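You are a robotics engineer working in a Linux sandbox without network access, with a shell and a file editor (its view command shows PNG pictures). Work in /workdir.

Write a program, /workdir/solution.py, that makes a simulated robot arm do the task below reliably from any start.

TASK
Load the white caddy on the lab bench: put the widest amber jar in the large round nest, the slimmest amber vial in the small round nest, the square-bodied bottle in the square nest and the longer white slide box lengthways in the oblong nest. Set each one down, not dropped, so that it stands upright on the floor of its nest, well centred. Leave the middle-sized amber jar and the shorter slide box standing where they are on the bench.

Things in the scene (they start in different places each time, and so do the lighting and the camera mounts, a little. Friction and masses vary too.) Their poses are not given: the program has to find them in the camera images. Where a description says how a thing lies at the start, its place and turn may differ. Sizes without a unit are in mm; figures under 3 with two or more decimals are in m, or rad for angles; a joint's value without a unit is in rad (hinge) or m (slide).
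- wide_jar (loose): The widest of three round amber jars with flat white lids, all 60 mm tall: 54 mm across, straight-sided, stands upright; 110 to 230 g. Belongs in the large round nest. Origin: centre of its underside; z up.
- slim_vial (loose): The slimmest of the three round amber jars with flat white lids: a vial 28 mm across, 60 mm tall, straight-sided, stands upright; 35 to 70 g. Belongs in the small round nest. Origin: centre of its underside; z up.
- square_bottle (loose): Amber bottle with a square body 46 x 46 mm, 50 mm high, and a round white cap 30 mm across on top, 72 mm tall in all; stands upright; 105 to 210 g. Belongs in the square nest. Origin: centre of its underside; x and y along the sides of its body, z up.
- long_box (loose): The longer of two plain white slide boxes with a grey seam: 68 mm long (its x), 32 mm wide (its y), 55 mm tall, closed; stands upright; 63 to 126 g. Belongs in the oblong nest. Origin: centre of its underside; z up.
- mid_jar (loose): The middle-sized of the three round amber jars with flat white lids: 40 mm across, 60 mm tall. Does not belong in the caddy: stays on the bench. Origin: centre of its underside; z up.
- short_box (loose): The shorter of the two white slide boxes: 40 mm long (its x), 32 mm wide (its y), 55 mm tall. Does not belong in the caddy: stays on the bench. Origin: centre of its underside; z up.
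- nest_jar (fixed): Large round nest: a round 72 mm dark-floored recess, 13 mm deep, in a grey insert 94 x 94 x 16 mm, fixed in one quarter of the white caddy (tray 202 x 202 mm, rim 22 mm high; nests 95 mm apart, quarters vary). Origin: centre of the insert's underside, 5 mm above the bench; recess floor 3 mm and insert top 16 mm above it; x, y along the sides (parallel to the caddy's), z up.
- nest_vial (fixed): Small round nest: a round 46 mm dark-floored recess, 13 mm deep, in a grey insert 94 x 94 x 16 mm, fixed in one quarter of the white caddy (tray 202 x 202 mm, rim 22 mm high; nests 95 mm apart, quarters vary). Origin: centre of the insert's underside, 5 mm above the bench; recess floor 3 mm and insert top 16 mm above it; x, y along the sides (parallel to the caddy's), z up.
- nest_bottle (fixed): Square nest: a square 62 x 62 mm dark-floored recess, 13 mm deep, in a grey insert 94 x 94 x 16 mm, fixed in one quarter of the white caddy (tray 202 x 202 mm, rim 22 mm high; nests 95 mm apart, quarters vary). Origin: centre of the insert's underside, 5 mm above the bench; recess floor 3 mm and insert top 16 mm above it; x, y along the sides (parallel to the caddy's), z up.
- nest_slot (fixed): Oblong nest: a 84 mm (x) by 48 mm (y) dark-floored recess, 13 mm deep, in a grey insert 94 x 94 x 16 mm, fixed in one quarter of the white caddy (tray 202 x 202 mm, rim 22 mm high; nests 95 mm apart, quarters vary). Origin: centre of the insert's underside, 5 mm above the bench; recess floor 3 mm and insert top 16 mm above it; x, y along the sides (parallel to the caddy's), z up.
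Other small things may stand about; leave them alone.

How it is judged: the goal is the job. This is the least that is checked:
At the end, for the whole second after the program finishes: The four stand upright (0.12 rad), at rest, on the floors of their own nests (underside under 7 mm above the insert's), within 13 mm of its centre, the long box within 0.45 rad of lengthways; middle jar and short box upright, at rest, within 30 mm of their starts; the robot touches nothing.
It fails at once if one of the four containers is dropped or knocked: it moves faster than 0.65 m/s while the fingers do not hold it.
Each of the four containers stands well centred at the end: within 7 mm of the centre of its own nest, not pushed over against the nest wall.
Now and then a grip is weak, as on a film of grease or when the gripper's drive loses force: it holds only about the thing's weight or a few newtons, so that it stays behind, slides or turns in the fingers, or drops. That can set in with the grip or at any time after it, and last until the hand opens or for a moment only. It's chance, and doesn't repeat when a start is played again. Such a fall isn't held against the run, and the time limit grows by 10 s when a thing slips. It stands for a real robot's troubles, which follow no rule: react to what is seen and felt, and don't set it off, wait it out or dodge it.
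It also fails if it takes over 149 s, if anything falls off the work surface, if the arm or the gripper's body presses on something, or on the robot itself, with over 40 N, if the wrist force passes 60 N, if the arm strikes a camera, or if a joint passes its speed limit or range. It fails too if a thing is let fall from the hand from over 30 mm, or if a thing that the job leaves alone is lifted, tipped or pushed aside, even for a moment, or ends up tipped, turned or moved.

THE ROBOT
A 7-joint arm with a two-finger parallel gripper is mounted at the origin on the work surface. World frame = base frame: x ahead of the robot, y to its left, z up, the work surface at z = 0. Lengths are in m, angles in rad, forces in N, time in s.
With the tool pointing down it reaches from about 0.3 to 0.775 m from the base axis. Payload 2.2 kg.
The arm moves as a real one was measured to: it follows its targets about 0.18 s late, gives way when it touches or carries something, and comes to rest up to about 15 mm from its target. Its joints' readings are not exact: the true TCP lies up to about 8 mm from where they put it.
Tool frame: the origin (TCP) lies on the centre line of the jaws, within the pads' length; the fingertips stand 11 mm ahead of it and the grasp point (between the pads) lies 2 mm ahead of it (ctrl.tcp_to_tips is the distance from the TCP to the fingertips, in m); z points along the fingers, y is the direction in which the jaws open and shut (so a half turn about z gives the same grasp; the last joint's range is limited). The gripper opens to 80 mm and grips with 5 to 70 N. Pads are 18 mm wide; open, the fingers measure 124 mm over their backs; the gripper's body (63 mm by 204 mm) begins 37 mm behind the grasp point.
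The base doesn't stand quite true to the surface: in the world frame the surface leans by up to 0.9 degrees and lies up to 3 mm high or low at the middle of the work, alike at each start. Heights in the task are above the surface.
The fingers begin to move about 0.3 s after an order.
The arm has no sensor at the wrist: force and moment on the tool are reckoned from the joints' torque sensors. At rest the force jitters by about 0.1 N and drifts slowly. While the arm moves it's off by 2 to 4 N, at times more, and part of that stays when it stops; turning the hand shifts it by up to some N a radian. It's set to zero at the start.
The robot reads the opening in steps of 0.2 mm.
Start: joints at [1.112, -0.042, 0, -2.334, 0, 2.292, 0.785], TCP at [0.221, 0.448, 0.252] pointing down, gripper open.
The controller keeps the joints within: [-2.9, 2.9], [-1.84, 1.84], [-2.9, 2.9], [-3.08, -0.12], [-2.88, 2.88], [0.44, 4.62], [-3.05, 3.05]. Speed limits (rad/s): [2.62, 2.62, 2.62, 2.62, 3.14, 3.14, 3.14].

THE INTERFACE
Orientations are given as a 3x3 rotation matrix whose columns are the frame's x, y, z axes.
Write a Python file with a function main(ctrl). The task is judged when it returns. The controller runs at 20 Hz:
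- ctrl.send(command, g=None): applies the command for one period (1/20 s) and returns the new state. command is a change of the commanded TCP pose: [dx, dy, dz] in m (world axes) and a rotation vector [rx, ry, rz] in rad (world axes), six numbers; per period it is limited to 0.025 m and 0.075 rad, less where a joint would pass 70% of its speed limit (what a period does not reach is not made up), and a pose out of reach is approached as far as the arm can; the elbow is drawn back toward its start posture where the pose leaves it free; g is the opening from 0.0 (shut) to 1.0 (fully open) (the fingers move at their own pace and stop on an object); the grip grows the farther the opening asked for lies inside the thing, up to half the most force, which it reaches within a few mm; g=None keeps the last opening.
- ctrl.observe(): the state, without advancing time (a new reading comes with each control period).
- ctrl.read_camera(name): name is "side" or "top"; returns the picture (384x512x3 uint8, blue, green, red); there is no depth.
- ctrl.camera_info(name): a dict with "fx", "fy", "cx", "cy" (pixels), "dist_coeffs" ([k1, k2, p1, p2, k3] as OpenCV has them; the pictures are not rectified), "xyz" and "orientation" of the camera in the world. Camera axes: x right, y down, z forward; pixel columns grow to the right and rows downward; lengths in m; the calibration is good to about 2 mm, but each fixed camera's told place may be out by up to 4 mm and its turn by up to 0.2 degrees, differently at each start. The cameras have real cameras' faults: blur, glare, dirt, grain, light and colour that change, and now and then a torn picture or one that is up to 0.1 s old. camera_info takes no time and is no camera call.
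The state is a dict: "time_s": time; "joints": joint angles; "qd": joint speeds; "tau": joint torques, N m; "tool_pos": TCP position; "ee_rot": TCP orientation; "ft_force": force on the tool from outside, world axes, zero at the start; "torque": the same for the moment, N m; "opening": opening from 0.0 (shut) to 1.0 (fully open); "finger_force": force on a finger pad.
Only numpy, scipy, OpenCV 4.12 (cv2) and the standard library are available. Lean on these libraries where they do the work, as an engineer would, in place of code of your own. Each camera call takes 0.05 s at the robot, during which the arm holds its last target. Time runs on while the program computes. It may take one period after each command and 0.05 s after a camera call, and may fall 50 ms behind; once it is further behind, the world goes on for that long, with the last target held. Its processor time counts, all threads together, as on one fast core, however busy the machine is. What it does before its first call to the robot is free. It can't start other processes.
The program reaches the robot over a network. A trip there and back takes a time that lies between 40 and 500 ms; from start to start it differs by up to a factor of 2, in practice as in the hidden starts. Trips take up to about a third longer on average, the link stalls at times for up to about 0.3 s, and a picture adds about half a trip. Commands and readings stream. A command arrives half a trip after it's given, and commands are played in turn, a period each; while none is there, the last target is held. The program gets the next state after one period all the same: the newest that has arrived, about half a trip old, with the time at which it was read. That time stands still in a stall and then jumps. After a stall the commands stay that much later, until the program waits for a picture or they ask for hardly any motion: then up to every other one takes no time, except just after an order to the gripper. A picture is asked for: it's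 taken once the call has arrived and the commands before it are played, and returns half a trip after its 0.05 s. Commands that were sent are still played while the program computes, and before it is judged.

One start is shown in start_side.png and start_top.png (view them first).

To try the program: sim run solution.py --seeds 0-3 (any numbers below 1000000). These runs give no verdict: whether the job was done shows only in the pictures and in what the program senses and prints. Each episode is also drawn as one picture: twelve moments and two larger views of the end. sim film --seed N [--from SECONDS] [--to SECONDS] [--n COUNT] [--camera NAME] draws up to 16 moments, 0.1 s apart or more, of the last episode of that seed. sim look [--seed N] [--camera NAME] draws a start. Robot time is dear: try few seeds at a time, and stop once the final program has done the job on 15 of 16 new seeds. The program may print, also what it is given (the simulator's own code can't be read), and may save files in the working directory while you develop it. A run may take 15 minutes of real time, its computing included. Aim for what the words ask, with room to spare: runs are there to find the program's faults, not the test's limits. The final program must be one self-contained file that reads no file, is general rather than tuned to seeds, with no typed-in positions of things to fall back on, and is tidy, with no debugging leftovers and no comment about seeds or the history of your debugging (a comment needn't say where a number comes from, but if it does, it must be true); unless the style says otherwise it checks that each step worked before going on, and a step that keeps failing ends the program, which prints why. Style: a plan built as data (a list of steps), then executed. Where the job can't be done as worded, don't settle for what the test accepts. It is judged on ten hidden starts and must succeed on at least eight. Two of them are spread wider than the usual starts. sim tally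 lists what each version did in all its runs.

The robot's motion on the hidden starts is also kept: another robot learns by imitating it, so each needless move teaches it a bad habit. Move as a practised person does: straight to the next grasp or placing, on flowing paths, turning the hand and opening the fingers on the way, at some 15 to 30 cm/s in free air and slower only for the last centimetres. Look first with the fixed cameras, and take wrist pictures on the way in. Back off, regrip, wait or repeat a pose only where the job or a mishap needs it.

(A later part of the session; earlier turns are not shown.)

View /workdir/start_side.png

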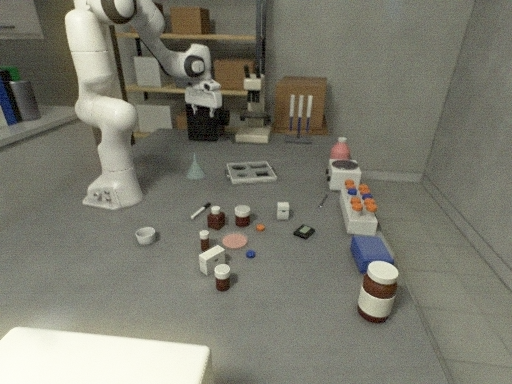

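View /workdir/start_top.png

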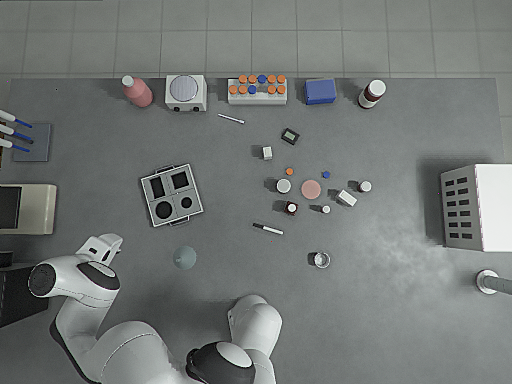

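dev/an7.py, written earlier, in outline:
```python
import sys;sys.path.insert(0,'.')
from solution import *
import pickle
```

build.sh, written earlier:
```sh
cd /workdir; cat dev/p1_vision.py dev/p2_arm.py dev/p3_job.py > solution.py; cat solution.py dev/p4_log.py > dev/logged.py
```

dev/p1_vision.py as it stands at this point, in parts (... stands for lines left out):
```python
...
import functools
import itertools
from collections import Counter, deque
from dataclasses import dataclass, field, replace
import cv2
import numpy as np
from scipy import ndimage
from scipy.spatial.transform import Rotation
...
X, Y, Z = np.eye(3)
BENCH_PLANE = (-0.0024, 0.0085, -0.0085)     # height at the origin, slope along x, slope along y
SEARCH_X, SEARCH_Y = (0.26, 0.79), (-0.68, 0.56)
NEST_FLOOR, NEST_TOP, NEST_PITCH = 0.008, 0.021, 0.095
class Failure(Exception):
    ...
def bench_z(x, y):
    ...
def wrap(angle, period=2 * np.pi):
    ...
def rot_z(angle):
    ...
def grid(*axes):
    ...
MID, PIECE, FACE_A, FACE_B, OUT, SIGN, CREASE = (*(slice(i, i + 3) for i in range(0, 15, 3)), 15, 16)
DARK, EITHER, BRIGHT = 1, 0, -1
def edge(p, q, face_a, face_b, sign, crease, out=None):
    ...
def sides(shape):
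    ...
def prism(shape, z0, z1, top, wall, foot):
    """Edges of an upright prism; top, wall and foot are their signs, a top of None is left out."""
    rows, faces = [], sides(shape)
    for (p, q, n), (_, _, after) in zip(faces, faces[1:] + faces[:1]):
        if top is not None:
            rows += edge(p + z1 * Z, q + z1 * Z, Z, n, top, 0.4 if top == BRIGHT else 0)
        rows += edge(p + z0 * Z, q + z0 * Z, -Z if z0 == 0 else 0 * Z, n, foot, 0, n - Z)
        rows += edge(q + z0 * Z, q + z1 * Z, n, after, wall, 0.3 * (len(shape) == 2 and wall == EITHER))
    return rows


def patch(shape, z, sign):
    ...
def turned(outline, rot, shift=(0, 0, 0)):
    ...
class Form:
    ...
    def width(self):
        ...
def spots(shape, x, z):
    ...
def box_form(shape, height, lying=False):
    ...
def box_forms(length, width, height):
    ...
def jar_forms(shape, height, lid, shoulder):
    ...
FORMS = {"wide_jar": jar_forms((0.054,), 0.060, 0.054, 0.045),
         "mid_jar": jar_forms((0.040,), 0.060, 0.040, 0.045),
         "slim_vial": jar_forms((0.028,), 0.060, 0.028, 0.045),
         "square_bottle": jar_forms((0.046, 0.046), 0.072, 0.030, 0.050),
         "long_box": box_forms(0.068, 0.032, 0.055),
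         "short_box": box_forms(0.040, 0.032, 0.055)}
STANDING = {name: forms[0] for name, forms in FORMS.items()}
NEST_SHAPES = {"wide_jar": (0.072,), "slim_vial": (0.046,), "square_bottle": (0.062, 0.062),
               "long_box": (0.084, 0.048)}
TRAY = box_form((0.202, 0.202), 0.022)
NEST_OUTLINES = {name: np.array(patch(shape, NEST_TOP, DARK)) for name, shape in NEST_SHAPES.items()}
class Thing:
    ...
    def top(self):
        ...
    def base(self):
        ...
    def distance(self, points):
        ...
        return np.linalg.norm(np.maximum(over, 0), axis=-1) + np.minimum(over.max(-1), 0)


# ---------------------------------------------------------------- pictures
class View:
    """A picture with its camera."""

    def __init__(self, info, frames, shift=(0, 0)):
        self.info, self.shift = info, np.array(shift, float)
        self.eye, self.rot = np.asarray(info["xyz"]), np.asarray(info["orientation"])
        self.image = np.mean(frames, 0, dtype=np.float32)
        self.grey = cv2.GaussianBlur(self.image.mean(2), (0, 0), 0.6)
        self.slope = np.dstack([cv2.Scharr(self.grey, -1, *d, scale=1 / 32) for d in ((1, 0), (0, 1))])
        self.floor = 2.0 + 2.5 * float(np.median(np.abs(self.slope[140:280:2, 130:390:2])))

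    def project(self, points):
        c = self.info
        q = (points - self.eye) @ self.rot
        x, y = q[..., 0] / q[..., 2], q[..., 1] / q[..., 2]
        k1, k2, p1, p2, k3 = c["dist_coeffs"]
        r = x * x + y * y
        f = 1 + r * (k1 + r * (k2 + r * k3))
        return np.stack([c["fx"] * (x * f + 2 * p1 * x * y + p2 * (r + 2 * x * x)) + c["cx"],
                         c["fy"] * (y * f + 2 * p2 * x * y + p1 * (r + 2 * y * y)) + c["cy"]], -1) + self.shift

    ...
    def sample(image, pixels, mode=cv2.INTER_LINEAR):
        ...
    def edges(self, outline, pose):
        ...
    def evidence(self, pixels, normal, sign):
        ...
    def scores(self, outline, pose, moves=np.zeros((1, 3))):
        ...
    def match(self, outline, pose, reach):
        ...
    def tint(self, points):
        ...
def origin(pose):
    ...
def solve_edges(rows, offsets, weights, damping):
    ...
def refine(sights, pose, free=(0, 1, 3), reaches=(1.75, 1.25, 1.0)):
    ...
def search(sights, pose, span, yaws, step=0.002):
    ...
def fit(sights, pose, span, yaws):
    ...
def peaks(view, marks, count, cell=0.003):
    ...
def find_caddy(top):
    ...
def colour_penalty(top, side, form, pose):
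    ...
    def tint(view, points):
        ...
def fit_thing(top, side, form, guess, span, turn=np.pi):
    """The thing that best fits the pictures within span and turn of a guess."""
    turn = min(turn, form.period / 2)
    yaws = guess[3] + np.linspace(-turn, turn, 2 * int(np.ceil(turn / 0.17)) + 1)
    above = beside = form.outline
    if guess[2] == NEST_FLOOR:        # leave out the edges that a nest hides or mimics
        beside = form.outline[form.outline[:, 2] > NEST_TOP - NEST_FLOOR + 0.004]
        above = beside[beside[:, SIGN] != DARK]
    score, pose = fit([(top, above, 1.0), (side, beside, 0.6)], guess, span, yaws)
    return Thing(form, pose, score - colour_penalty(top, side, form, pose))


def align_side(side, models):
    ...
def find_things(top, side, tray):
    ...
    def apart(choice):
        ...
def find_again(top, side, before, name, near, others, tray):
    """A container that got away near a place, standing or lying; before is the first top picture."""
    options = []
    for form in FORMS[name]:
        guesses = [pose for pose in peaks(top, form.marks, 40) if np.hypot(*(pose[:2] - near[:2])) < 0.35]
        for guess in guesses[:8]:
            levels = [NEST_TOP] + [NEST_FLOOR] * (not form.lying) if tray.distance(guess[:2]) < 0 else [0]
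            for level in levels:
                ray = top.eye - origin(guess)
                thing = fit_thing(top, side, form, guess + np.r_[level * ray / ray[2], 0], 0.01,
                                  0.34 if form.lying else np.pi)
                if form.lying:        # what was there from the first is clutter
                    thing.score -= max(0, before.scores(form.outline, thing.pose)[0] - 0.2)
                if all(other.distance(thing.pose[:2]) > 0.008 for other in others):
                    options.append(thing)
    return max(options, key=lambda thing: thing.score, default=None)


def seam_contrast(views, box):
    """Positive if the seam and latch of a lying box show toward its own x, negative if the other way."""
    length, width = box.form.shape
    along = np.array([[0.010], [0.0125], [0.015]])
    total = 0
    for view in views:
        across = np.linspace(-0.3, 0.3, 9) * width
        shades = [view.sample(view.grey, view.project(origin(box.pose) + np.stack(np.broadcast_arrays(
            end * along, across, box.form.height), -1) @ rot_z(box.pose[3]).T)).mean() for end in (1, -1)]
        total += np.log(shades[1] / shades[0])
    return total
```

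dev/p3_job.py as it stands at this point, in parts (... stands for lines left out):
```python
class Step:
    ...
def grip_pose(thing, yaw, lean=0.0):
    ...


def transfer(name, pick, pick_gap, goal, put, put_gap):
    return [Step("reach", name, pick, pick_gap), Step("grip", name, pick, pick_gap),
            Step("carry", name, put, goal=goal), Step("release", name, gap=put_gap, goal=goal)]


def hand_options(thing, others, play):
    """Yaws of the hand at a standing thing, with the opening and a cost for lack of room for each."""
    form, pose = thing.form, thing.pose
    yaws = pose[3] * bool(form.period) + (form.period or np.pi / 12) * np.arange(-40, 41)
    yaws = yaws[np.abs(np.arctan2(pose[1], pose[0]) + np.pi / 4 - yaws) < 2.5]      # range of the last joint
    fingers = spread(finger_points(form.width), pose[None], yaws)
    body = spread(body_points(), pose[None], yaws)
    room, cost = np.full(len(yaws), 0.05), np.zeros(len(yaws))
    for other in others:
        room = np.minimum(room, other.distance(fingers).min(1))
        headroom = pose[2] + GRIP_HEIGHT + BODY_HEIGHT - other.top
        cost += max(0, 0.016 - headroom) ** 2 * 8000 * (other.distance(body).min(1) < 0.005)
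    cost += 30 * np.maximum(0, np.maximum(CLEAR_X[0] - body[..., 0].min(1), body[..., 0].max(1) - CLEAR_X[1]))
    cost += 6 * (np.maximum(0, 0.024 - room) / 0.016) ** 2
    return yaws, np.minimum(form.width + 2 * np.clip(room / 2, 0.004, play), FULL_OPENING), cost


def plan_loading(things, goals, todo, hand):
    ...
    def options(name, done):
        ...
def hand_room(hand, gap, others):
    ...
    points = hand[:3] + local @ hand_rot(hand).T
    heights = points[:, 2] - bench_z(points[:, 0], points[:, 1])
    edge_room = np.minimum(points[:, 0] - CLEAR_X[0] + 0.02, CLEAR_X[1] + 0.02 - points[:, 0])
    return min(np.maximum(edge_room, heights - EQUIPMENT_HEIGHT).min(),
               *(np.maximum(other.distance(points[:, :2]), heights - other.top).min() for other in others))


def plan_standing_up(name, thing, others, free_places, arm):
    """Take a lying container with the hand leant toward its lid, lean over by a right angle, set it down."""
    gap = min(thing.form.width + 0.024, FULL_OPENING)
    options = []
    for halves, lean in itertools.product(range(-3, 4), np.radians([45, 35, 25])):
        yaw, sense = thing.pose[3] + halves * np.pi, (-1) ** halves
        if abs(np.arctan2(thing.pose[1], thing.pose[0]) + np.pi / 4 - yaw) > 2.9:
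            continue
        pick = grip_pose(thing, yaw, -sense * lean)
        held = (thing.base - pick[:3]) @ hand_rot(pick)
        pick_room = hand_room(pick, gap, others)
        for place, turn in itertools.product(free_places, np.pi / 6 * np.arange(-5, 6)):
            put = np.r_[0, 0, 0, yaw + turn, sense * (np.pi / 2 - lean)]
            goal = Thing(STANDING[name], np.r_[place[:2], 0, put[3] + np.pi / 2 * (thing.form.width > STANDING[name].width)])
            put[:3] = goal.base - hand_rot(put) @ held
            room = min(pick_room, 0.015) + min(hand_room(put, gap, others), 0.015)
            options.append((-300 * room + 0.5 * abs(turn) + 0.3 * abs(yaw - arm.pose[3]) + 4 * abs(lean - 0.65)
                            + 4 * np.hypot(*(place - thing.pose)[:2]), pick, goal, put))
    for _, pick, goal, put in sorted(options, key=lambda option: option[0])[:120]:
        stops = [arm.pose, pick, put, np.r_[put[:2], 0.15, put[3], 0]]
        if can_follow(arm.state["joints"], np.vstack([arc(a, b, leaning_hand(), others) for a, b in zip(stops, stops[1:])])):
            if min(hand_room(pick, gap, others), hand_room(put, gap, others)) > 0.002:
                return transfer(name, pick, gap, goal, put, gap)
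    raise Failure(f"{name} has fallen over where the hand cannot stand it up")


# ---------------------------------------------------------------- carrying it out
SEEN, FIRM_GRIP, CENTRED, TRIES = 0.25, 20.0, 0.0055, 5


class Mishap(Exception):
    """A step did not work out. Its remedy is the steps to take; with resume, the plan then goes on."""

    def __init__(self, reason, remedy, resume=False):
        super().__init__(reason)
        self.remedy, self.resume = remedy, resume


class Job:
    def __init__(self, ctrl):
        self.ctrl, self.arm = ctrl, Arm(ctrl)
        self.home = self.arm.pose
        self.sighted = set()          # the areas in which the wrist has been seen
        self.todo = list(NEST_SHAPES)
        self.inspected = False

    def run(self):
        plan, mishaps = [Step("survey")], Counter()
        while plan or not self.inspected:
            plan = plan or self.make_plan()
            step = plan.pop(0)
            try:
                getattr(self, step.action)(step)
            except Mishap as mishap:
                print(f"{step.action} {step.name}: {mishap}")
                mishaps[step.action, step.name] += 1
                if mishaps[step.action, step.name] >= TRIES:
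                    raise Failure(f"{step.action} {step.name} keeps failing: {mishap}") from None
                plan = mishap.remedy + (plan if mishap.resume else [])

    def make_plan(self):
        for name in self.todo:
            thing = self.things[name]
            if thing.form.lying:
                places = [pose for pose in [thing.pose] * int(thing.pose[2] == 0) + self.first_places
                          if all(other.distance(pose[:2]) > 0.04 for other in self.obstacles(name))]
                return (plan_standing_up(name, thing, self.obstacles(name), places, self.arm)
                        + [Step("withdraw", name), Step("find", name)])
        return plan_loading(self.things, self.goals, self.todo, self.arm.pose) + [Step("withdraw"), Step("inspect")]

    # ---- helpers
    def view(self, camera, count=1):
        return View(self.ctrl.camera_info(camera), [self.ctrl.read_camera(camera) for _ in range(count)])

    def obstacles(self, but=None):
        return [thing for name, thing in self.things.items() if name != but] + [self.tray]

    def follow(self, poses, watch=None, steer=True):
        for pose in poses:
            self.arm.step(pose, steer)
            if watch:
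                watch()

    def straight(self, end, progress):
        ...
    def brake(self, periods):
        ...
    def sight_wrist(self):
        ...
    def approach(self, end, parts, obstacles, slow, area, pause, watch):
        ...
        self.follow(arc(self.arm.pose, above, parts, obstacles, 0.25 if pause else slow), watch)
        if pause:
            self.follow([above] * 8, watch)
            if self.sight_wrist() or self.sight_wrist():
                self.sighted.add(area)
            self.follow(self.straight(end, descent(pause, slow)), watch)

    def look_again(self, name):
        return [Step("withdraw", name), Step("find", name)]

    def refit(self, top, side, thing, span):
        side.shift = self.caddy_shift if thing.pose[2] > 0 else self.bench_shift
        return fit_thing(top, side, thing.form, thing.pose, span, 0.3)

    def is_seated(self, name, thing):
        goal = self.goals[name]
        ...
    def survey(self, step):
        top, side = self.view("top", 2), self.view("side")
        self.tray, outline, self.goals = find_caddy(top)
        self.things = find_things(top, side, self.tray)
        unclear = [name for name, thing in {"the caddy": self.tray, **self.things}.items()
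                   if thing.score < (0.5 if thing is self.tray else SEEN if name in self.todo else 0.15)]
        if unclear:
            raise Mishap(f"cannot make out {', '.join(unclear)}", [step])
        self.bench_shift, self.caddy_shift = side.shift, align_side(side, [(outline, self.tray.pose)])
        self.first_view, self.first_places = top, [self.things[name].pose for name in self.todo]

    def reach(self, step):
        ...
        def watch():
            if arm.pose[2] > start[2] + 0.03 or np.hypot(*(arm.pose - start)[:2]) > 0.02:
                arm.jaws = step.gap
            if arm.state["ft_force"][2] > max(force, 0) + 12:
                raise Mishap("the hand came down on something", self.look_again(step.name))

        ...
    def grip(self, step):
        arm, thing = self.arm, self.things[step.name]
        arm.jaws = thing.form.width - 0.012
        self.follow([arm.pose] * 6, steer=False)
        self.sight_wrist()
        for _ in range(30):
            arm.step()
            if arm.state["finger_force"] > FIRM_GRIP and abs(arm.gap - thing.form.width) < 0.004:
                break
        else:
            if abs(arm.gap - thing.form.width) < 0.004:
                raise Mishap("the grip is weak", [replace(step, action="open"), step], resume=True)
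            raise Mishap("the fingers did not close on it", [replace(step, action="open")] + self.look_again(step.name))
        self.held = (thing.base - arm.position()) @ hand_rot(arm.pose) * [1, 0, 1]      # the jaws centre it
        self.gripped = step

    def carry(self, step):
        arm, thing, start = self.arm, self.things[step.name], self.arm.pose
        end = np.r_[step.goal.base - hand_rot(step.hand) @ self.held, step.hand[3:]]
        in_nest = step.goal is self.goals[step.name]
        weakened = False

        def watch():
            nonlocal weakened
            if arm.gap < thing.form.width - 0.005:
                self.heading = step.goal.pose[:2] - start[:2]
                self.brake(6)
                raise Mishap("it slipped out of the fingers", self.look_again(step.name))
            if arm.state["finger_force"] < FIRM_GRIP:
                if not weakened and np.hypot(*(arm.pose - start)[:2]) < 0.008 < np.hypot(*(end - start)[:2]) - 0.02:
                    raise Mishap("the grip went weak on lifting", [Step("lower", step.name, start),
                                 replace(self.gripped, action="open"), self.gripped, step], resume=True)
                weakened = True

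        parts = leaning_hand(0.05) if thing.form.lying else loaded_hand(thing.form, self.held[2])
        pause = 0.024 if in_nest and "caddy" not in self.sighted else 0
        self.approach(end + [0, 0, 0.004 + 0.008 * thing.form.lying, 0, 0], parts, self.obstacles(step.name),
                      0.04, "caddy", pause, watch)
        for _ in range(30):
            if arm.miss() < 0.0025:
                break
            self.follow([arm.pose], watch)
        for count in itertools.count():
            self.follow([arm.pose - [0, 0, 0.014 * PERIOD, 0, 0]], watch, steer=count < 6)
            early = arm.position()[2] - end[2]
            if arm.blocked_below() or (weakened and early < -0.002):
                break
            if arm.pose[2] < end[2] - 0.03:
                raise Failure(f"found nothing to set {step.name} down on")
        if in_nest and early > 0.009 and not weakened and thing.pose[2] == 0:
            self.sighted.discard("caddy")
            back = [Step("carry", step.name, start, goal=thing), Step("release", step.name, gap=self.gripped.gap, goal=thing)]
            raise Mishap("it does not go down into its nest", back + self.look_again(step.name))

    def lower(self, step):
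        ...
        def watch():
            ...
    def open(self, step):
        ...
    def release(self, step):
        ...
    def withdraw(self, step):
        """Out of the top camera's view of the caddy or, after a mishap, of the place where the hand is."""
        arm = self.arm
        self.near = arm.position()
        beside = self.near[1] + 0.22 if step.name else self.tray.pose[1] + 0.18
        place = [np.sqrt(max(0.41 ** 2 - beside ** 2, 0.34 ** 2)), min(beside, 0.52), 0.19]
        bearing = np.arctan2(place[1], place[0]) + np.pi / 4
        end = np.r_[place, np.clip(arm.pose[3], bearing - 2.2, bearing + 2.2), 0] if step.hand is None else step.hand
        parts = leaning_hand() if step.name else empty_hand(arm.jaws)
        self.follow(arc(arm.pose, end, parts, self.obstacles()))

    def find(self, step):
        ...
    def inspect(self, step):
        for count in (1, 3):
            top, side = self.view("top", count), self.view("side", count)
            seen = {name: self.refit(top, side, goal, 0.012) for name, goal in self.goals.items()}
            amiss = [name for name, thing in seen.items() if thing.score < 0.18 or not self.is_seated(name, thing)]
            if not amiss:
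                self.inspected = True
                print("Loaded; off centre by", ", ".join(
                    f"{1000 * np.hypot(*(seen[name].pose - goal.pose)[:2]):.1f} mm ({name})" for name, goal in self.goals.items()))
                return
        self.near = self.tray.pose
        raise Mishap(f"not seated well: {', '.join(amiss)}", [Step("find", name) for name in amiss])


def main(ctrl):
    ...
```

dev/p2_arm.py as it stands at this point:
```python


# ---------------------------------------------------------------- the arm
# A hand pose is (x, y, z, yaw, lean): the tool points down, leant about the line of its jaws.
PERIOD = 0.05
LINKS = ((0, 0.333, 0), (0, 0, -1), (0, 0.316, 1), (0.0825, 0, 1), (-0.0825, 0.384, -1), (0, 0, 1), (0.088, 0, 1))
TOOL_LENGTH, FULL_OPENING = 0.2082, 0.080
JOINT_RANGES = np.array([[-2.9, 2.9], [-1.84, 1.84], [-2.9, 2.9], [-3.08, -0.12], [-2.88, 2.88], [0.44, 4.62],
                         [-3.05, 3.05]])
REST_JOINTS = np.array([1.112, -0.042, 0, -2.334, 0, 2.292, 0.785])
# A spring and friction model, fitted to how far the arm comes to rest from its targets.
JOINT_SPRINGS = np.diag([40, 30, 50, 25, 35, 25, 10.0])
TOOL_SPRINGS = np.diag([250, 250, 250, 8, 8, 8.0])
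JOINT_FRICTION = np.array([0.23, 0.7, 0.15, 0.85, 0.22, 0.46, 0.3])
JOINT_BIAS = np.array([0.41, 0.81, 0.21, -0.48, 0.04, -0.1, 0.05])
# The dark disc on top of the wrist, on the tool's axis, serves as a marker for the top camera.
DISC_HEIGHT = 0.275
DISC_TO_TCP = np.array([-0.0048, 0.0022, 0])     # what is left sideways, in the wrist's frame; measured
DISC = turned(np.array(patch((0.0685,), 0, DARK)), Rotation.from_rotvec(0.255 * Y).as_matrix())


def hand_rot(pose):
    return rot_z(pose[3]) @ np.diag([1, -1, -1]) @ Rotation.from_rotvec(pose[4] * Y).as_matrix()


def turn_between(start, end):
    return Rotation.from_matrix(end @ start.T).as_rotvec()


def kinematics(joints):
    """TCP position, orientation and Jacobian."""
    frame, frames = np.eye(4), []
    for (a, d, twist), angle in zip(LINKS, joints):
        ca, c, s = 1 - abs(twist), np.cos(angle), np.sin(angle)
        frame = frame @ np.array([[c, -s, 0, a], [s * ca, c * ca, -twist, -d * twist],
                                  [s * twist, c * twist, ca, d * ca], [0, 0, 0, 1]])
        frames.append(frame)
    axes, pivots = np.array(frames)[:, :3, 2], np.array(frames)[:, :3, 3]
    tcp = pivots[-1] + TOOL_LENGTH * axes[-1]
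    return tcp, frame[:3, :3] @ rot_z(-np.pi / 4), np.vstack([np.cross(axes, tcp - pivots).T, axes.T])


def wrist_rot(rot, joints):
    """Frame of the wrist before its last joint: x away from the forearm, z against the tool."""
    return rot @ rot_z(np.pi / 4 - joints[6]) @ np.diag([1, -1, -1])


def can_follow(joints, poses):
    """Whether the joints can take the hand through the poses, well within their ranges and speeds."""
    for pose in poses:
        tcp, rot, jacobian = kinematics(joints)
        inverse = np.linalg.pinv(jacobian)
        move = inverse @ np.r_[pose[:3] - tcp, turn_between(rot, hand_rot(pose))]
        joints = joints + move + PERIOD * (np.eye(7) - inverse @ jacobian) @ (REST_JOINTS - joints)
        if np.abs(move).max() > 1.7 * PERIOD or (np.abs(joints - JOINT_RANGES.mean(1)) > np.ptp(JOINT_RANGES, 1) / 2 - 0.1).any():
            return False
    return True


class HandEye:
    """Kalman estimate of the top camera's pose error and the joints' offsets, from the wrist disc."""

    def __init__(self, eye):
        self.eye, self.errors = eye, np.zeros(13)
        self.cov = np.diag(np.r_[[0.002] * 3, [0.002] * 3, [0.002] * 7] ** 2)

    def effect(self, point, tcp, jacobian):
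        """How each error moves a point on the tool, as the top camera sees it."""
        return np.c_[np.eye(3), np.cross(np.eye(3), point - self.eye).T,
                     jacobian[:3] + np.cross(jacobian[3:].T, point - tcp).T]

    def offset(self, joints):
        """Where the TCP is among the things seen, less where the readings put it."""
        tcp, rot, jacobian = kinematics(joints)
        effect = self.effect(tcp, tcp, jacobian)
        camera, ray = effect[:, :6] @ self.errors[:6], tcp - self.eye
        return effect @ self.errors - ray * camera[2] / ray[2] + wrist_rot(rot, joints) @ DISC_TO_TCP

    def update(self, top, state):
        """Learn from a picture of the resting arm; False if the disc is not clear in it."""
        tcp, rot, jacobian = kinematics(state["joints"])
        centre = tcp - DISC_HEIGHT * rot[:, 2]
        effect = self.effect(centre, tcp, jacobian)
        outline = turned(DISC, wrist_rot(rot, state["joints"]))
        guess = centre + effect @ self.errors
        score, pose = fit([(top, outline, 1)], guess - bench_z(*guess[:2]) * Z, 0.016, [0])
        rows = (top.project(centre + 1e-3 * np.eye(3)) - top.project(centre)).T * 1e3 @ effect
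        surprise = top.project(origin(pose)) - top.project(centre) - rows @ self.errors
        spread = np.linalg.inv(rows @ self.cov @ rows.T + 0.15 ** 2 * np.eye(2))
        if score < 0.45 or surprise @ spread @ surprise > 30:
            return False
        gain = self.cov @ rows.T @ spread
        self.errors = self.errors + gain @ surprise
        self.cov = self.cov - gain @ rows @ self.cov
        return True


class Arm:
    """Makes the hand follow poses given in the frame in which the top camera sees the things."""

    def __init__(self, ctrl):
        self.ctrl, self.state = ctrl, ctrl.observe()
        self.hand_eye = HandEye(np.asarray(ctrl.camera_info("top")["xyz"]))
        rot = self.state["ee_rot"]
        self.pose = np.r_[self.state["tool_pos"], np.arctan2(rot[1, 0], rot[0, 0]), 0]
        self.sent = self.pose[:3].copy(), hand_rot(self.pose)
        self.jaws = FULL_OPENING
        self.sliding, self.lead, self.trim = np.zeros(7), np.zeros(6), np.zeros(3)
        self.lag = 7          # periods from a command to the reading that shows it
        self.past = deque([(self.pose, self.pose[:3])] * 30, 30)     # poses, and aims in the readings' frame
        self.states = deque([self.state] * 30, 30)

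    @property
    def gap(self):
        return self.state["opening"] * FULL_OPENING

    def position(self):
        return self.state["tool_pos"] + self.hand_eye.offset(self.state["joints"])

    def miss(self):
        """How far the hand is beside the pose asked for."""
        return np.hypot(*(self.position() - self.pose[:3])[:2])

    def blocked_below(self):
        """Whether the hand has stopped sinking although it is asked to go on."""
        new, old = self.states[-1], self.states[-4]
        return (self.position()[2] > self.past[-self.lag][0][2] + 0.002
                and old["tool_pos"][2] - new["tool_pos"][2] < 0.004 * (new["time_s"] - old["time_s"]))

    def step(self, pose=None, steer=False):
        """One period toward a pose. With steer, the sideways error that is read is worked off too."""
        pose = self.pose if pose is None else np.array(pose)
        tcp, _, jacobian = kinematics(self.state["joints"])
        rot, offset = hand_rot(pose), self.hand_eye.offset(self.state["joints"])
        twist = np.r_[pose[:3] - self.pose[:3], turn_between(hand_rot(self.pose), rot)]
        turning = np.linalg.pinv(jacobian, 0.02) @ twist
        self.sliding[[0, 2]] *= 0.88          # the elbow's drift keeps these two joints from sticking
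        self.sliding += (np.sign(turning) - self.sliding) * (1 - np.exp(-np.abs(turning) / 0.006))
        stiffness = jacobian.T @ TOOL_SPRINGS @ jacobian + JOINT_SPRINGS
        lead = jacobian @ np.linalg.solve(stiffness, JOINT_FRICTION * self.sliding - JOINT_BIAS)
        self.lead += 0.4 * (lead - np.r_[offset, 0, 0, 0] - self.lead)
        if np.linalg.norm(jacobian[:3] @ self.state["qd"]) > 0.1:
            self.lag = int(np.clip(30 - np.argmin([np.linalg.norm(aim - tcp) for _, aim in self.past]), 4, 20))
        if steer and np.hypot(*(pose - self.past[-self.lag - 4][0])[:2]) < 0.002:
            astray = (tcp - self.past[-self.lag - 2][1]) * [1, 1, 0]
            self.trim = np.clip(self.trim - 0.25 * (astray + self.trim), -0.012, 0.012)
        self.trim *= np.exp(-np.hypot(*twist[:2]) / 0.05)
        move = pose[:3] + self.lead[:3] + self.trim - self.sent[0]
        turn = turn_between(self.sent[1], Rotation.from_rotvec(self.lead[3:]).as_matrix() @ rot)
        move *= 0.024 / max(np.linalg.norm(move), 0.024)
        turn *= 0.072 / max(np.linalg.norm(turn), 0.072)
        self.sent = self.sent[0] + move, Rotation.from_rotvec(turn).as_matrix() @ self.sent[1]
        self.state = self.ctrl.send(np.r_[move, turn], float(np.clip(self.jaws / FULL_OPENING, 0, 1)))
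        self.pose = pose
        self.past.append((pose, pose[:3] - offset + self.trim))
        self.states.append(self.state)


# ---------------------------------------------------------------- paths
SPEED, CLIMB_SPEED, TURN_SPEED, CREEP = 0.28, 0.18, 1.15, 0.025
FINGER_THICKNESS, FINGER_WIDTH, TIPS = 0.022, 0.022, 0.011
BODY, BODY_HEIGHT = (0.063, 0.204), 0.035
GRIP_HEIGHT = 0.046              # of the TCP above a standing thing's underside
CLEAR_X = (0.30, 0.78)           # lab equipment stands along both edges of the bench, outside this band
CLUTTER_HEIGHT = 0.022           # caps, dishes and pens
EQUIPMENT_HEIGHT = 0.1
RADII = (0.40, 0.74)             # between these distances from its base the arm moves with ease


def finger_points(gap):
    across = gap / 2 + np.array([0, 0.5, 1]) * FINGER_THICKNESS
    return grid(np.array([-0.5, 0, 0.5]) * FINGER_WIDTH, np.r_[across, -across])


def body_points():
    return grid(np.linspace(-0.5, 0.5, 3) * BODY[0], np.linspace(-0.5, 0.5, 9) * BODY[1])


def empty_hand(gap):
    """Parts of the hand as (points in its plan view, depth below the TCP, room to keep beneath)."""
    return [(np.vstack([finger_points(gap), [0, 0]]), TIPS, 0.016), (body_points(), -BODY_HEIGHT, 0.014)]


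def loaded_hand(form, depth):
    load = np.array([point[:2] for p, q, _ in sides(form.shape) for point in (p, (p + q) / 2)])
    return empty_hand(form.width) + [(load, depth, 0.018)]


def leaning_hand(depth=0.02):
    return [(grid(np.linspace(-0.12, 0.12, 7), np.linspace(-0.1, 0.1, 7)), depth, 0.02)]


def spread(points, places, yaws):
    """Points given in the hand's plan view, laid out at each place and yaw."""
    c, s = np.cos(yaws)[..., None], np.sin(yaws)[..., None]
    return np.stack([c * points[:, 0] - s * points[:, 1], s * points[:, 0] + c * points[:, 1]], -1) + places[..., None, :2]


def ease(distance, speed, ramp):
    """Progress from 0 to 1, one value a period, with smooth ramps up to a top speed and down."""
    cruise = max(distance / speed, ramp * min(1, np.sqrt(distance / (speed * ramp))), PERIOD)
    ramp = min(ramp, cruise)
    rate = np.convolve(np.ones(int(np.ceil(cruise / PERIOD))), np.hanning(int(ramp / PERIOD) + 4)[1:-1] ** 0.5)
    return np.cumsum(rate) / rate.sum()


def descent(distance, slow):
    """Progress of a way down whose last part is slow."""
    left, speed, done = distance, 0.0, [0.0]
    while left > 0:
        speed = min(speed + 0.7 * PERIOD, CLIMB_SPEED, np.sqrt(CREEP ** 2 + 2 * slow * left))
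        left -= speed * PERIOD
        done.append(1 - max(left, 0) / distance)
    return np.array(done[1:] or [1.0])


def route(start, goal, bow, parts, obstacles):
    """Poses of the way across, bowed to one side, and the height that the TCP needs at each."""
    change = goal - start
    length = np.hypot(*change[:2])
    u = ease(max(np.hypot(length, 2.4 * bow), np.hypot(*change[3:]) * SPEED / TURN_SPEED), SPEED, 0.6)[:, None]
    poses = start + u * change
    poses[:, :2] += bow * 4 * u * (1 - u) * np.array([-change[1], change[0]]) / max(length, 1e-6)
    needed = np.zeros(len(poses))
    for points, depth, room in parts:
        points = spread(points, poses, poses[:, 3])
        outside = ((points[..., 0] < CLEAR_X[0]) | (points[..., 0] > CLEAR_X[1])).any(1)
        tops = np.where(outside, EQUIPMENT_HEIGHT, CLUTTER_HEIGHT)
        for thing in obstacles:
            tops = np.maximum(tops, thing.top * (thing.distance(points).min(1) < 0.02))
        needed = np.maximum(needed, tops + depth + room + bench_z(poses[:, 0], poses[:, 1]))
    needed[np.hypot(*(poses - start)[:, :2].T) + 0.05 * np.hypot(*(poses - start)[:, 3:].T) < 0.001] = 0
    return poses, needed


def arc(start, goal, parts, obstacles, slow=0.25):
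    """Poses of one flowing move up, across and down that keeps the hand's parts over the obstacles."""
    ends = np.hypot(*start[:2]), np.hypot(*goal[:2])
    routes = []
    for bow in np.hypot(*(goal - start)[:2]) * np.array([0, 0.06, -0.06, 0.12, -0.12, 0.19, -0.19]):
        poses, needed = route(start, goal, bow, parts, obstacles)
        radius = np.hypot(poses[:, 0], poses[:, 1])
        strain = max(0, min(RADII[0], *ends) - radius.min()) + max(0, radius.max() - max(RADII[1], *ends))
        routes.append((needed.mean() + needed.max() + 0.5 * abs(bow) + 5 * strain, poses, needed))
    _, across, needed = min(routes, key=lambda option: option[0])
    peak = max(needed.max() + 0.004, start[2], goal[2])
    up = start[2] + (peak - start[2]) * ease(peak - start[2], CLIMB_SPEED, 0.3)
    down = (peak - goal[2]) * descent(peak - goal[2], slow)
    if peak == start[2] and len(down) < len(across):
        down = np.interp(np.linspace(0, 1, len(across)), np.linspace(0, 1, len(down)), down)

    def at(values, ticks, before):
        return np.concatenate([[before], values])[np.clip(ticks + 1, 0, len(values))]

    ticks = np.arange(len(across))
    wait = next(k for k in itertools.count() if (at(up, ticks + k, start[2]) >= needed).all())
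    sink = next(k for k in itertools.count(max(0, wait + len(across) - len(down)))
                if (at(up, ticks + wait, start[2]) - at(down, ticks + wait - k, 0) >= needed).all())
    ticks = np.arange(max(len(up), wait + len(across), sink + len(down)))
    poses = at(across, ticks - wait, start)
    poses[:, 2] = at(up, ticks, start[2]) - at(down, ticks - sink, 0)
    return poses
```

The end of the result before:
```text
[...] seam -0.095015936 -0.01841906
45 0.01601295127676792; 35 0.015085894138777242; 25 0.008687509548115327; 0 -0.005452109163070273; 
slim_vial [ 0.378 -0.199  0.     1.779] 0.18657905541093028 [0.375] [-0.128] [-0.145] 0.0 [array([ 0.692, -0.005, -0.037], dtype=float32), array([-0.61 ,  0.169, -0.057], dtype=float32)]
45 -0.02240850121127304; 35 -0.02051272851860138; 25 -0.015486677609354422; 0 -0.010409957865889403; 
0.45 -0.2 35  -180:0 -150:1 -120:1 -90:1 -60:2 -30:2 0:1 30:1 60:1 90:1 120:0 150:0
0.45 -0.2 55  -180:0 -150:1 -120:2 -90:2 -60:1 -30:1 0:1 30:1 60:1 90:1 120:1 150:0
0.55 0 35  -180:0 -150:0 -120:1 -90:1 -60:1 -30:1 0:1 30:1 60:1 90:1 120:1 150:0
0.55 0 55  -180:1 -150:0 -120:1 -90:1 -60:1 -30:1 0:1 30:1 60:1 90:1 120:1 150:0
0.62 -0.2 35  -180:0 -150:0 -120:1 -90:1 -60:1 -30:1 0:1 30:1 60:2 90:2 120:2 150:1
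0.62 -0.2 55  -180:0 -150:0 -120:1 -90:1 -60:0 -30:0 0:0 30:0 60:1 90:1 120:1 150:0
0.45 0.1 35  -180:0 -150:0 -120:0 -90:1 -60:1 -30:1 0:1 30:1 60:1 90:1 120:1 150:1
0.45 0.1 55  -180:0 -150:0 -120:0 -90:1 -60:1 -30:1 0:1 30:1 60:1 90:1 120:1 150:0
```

```bash
cd /workdir; python3 - <<'E'
p='dev/p1_vision.py';s=open(p).read()
s=s.replace('''    def __init__(self, info, frames, shift=(0, 0)):
        self.info, self.shift = info, np.array(shift, float)''','''    def __init__(self, info, frames, shift=(0, 0), mix=(1 / 3, 1 / 3, 1 / 3)):
        self.info, self.shift = info, np.array(shift, float)''').replace("self.image.mean(2), (0, 0), 0.6)","self.image @ np.float32(mix), (0, 0), 0.6)")
s=s.replace('''    def project(self''','''    def amber_darkened(self):
        """The same picture in shades that set amber apart from shadows."""
        return View(self.info, [self.image], self.shift, (0.6, 0.8, -0.4))

    def project(self''')
s=s.replace('''    options = []
    for form in FORMS[name]:''','''    options = []
    if STANDING[name].amber is not None:
        top, side = top.amber_darkened(), side.amber_darkened()
    for form in FORMS[name]:''')
s=s.replace('''def seam_contrast''','''def bare_places(top, count=16):
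    """The places in the middle of the bench where the top picture shows least."""
    places = grid(np.arange(0.42, 0.61, 0.03), np.arange(-0.45, 0.46, 0.03))
    around = grid(*[np.arange(-0.05, 0.051, 0.005)] * 2)
    points = places[:, None] + around[np.hypot(*around.T) < 0.051]
    pixels = top.project(np.dstack([points, bench_z(points[..., 0], points[..., 1])]))
    detail = cv2.GaussianBlur(top.image, (0, 0), 1.5) - cv2.GaussianBlur(top.image, (0, 0), 5)
    order = np.argsort(np.abs(top.sample(detail, pixels)).max((1, 2)))
    return [np.r_[place, 0, 0] for place in places[order[:4 * count]][::4]]


def seam_contrast''')
open(p,'w').write(s)
E
sh dev/build.sh; cat > dev/an8.py <<'E'
from an7 import *
T=[]
for k,n,near in(('352102','wide_jar',(.42,-.1)),('351791','long_box',(.48,0)),('325809','slim_vial',(.4,-.1))):
    top,t,s,tray,th,st=load(k,n);oth=[v for m,v in th.items() if m!=n]
    x=find_again(t,s,top,n,np.array(near),oth,tray);f=x.form;print(x.pose,x.score);r=[]
    for v in(t.amber_darkened(),s.amber_darkened()):
        q=np.round(v.project(origin(x.pose)+[0,0,.02]));im=cv2.resize(cv2.getRectSubPix(v.image.astype('u1'),(33,33),tuple(q)),None,fx=11,fy=11,interpolation=cv2.INTER_CUBIC)
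        P,N,S,W=v.edges(f.outline,x.pose);e=v.evidence(v.project(P)[None],N,S)[0];print(e@W/W.sum())
        for p,a in zip((v.project(P)-q+16.5)*11,e):cv2.circle(im,tuple(p.astype(int)),3,(0,255,0) if a>.2 else (0,0,255) if a<-.2 else (255,0,0),-1)
        r.append(im)
    im=top.image.astype('u1')
    for p in bare_places(top): cv2.circle(im,tuple(top.project(origin(p)).astype(int)),3,(0,0,255),-1)
    T.append(np.hstack(r+[cv2.resize(im[100:280,100:420],(645,363))]))
cv2.imwrite('dev/z.png',np.vstack(T))
E
python3 dev/an8.py
```

View /workdir/dev/z.png

```text
0.45 -0.2 35  -180:0 -150:1 -120:1 -90:1 -60:2 -30:2 0:1 30:1 60:1 90:1 120:0 150:0
0.45 -0.2 55  -180:0 -150:1 -120:2 -90:2 -60:1 -30:1 0:1 30:1 60:1 90:1 120:1 150:0
0.55 0 35  -180:0 -150:0 -120:1 -90:1 -60:1 -30:1 0:1 30:1 60:1 90:1 120:1 150:0
0.55 0 55  -180:1 -150:0 -120:1 -90:1 -60:1 -30:1 0:1 30:1 60:1 90:1 120:1 150:0
0.62 -0.2 35  -180:0 -150:0 -120:1 -90:1 -60:1 -30:1 0:1 30:1 60:2 90:2 120:2 150:1
0.62 -0.2 55  -180:0 -150:0 -120:1 -90:1 -60:0 -30:0 0:0 30:0 60:1 90:1 120:1 150:0
0.45 0.1 35  -180:0 -150:0 -120:0 -90:1 -60:1 -30:1 0:1 30:1 60:1 90:1 120:1 150:1
0.45 0.1 55  -180:0 -150:0 -120:0 -90:1 -60:1 -30:1 0:1 30:1 60:1 90:1 120:1 150:0
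[ 0.414 -0.128  0.     2.893] 0.4755666554313667
0.6715108797033272
0.14899294831143253
[0.487 0.014 0.    1.87 ] 0.6240318677456231
0.7532703012189113
0.4014085416804243
[ 0.386 -0.196  0.     2.09 ] 0.34311931033295245
0.5513874916020163
-0.003994325115487279
```

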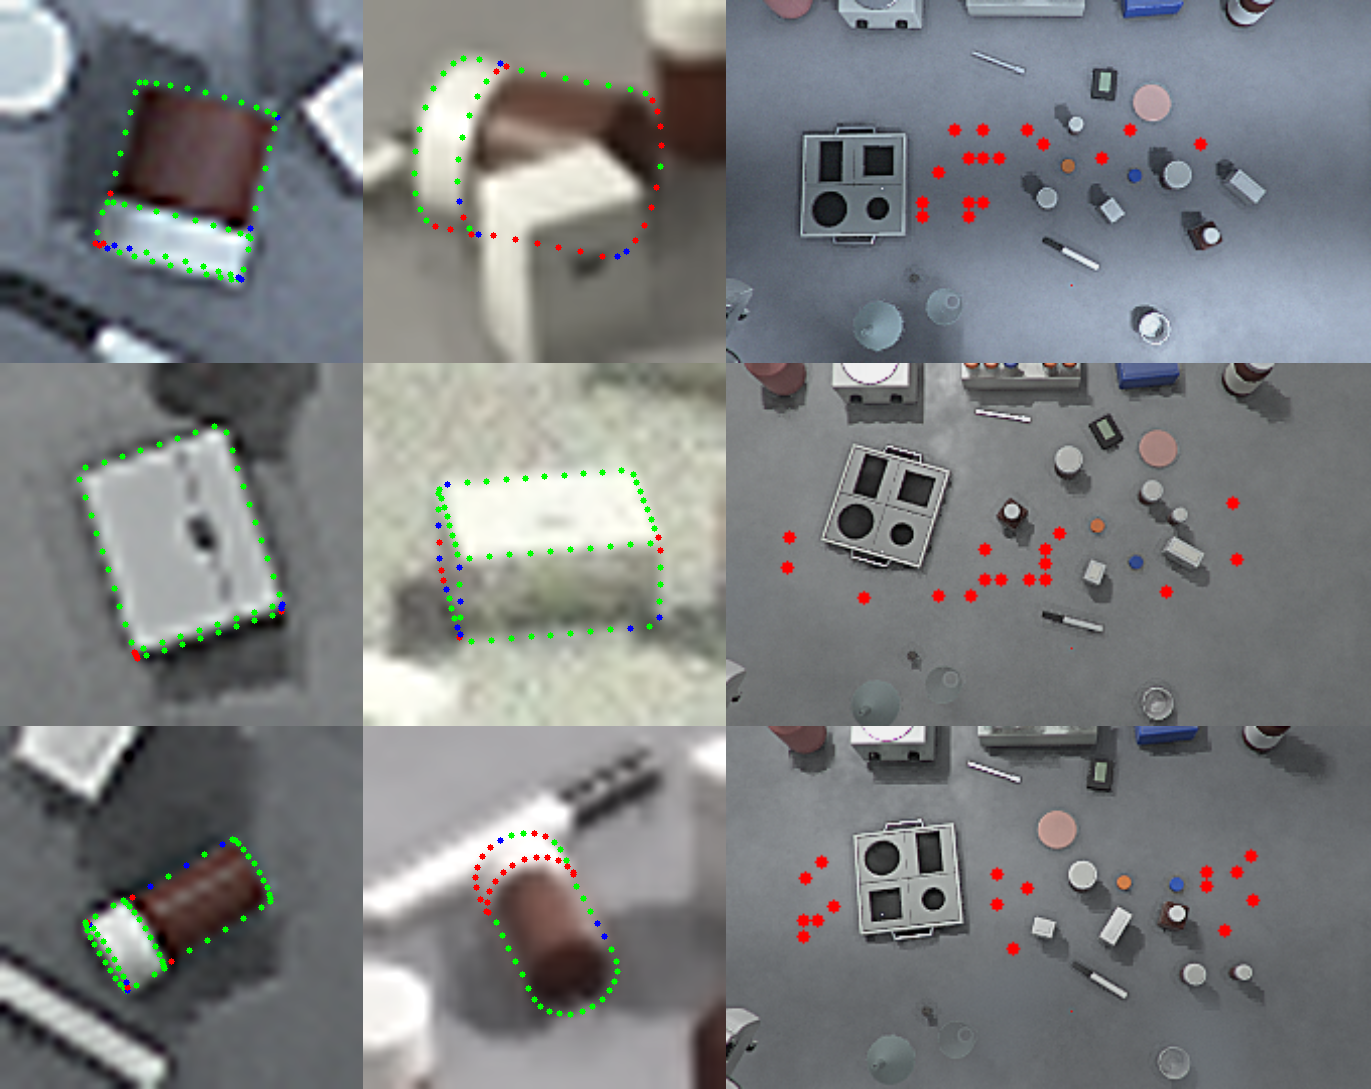

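```bash
cd /workdir; sed -i '/^# where can/,$d' dev/an7.py; python3 - <<'E'
p='dev/p1_vision.py';s=open(p).read()
s=s.replace("-Z if z0 == 0 else 0 * Z, n, foot, 0, n - Z)","-Z * (z0 == 0), n, foot, 0, n * (z0 == 0) - Z)")
s=s.replace("(side, beside, 0.6)]","(side, beside, 0.3 if form.lying else 0.6)]").replace("[[0.010], [0.0125], [0.015]]","[[0.009], [0.011], [0.013]]")
open(p,'w').write(s)
p='dev/p3_job.py';s=open(p).read()
a=s.index('def plan_standing_up');b=s.index('# ---------------------------------------------------------------- carrying')
s=s[:a]+'''def lying_grips(thing, others, leans):
    """Hand poses for a lying container, leant toward its lid, each with its opening and room."""
    for halves, lean in itertools.product(range(-3, 4), np.radians(leans)):
        yaw = thing.pose[3] + halves * np.pi
        if abs(np.arctan2(thing.pose[1], thing.pose[0]) + np.pi / 4 - yaw) < 2.8:
            pick = grip_pose(thing, yaw, -(-1) ** halves * lean)
            for play in (0.012, 0.006):
                gap = min(thing.form.width + 2 * play, FULL_OPENING)
                room = hand_room(pick, gap, others)
                if room > 0.004:
                    yield pick, gap, min(room, play)
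                    break


def first_possible(name, options, others, arm):
    """The steps for the cheapest of the options (cost, pick, gap, goal, put) that the arm can follow."""
    @functools.cache
    def can_pick(pick):
        return follow_joints(arm.state["joints"], arc(arm.pose, np.array(pick), leaning_hand(), others))

    for _, pick, gap, goal, put in sorted(options, key=lambda option: option[0])[:200]:
        joints = can_pick(tuple(pick))
        if joints is not None and hand_room(put, gap, others) > 0.01:
            path = [arc(pick, put, leaning_hand(0.05), others), arc(put, vantage(put[1], put[3]), leaning_hand(), others)]
            if follow_joints(joints, np.vstack(path)) is not None:
                return transfer(name, pick, gap, goal, put, gap) + look_again(name)
    return []


def plan_standing_up(name, thing, others, places, arm):
    """Take a lying container, lean the hand over by a right angle, and stand it on the bench."""
    options = []
    for pick, gap, room in lying_grips(thing, others, (45, 35, 25)):
        held = (thing.base - pick[:3]) @ hand_rot(pick)
        for place, turn in itertools.product(places, np.pi / 4 * np.arange(-3, 4)):
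            put = np.r_[0, 0, 0, pick[3] + turn, pick[4] - np.sign(pick[4]) * np.pi / 2]
            crosswise = thing.form.width > STANDING[name].width
            goal = Thing(STANDING[name], np.r_[place[:2], 0, put[3] + np.pi / 2 * crosswise])
            put[:3] = goal.base - hand_rot(put) @ held
            cost = (0.5 * abs(turn) + 0.3 * abs(pick[3] - arm.pose[3]) + 4 * abs(abs(pick[4]) - 0.65)
                    + 4 * np.hypot(*(place - thing.pose)[:2]) - 200 * room)
            options.append((cost, pick, gap, goal, put))
    return first_possible(name, options, others, arm)


def plan_shifting(name, thing, others, places, arm):
    """Move a lying container to where the hand has room to lean, with its lid away from the base."""
    options = []
    for place, slant in itertools.product(places, np.radians([-70, -35, 0, 35, 70])):
        goal = Thing(thing.form, np.r_[place[:2], 0, np.arctan2(place[1], place[0]) + slant])
        turn = wrap(goal.pose[3] - thing.pose[3])
        if np.hypot(*place[:2]) < 0.6 and hand_room(grip_pose(goal, goal.pose[3], -0.7), FULL_OPENING, others) > 0.015:
            options += [(0.5 * abs(turn) + 4 * np.hypot(*(place - thing.pose)[:2]) - 200 * room,
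                         pick, gap, goal, grip_pose(goal, pick[3] + turn, pick[4]))
                        for pick, gap, room in lying_grips(thing, others, (0, 20, -20))]
    return first_possible(name, options, others, arm)


'''+s[b:]
s=s.replace('''def hand_options''','''def look_again(name):
    return [Step("withdraw", name), Step("find", name)]


def vantage(y, yaw):
    """A pose from which the arm leaves the top camera a clear view of the bench at y."""
    y = min(y + 0.2, 0.52)
    x = np.sqrt(max(0.41 ** 2 - y ** 2, 0.34 ** 2))
    neutral = np.arctan2(y, x) + np.pi / 4
    return np.array([x, y, 0.19, np.clip(yaw, neutral - 2.2, neutral + 2.2), 0])


def hand_options''')
s=s.replace('''    def look_again(self, name):
        return [Step("withdraw", name), Step("find", name)]

''','').replace("self.look_again(","look_again(")
a=s.index('    def make_plan');b=s.index('    # ---- helpers')
s=s[:a]+'''    def make_plan(self):
        lying = [name for name in self.todo if self.things[name].form.lying]
        standing = [name for name in self.todo if name not in lying]
        for name, planner in itertools.product(lying, (plan_standing_up, plan_shifting)):
            thing, others = self.things[name], self.obstacles(name)
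            places = [place for place in [thing.pose] * int(thing.pose[2] == 0) + bare_places(self.first_view)
                      if all(other.distance(place[:2]) > 0.045 for other in others)]
            if steps := planner(name, thing, others, places, self.arm):
                return steps
        if not lying:
            return plan_loading(self.things, self.goals, standing, self.arm.pose) + [Step("withdraw"), Step("inspect")]
        # Loading the others may make room, as long as their nests are not covered.
        standing = [name for name in standing
                    if all(self.things[other].distance(self.goals[name].pose[:2]) > 0.06 for other in lying)]
        if not standing:
            raise Failure(f"{lying[0]} has fallen over where the hand cannot take it")
        return plan_loading(self.things, self.goals, standing, self.arm.pose)

'''+s[b:]
s=s.replace("self.first_view, self.first_places = top, [self.things[name].pose for name in self.todo]","self.first_view = top")
a=s.index("        self.near = arm.position()");b=s.index("        parts = leaning_hand() if step.name")
s=s[:a]+'''        end = step.hand
        if end is None:
            self.near = arm.position() if step.name else self.tray.pose
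            end = vantage(self.near[1], arm.pose[3])
'''+s[b:]
s=s.replace("        self.near = self.tray.pose\n        raise","        raise")
s=s.replace("        self.inspected = False\n","        self.inspected = False\n        self.heading = np.zeros(2)    # of the latest carry\n")
s=s.replace("                self.heading = step.goal.pose[:2] - start[:2]\n","").replace("        weakened = False\n","        weakened, self.heading = False, (end - start)[:2]\n")
open(p,'w').write(s)
p='dev/p2_arm.py';s=open(p).read()
a=s.index('def can_follow');b=s.index('def wrist_rot') if s.index('def wrist_rot')>a else s.index('class HandEye')
s=s[:a]+'''def follow_joints(joints, poses):
    """The joints after following the poses, or None if that takes them near their ranges or speed limits."""
    for pose in poses:
        tcp, rot, jacobian = kinematics(joints)
        inverse = np.linalg.pinv(jacobian)
        move = inverse @ np.r_[pose[:3] - tcp, turn_between(rot, hand_rot(pose))]
        joints = joints + move + PERIOD * (np.eye(7) - inverse @ jacobian) @ (REST_JOINTS - joints)
        margin = np.minimum(joints - JOINT_RANGES[:, 0], JOINT_RANGES[:, 1] - joints)
        if np.abs(move).max() > 1.7 * PERIOD or margin.min() < 0.1:
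            return None
    return joints


'''+s[b:]
s=s.replace("    u = ease(max(np.hypot(length, 2.4 * bow), np.hypot(*change[3:]) * SPEED / TURN_SPEED), SPEED, 0.6)[:, None]",
"""    turn = np.hypot(change[3], 1.5 * change[4]) * (1.4 if start[4] or goal[4] else 1)
    u = ease(max(np.hypot(length, 2.4 * bow), turn * SPEED / TURN_SPEED), SPEED, 0.6)[:, None]""")
open(p,'w').write(s)
E
sh dev/build.sh; cat > dev/an9.py <<'E'
from an7 import *
import time,types
for k,n,near in(('352102','wide_jar',(.42,-.1)),('351791','long_box',(.48,0)),('325809','slim_vial',(.4,-.1))):
    top,t,s,tray,th,st=load(k,n);oth=[v for m,v in th.items() if m!=n]
    x=find_again(t,s,top,n,np.array(near),oth,tray);print(n,x.pose,x.score)
    if n=='long_box': print(seam_contrast([t,s],x));x.pose[3]+=np.pi
    arm=types.SimpleNamespace(state=st,pose=np.r_[st['tool_pos'],np.arctan2(st['ee_rot'][1,0],st['ee_rot'][0,0]),0])
    for o in (oth+[tray],[th['mid_jar'],th['short_box'],tray]):
      pl=[p for p in [x.pose]+bare_places(top) if all(q.distance(p[:2])>.045 for q in o)]
      for f in(plan_standing_up,plan_shifting):
        t0=time.process_time();r=f(n,x,o,pl,arm);print('  ',f.__name__,round(time.process_time()-t0,2),r and (r[0].hand,r[0].gap,r[2].hand))
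E
OPENBLAS_NUM_THREADS=1 python3 dev/an9.py
```

```text
wide_jar [ 0.414 -0.128  0.     2.887] 0.5520102976203496
   plan_standing_up 0.09 []
   plan_shifting 0.3 (array([ 0.403, -0.125,  0.034, -0.255,  0.   ]), 0.078, array([ 0.453,  0.072,  0.033, -1.787,  0.   ]))
   plan_standing_up 0.08 []
   plan_shifting 0.25 (array([ 0.403, -0.125,  0.034, -0.255,  0.   ]), 0.078, array([ 0.453,  0.072,  0.033, -1.787,  0.   ]))
long_box [0.487 0.014 0.    1.873] 0.6738446954635183
-0.15732527
   plan_standing_up 0.01 []
   plan_shifting 0.07 []
   plan_standing_up 0.13 (array([ 0.491, -0.   ,  0.021, -1.269, -0.611]), 0.08, array([ 0.486,  0.016,  0.044, -1.269,  0.96 ]))
   plan_shifting 0.16 (array([ 0.491, -0.   ,  0.021, -1.269, -0.   ]), 0.08, array([ 0.492,  0.   ,  0.021, -1.194, -0.   ]))
slim_vial [ 0.386 -0.196  0.     2.092] 0.48683980199945376
   plan_standing_up 0.0 []
   plan_shifting 0.05 []
   plan_standing_up 0.0 []
   plan_shifting 0.13 []
```

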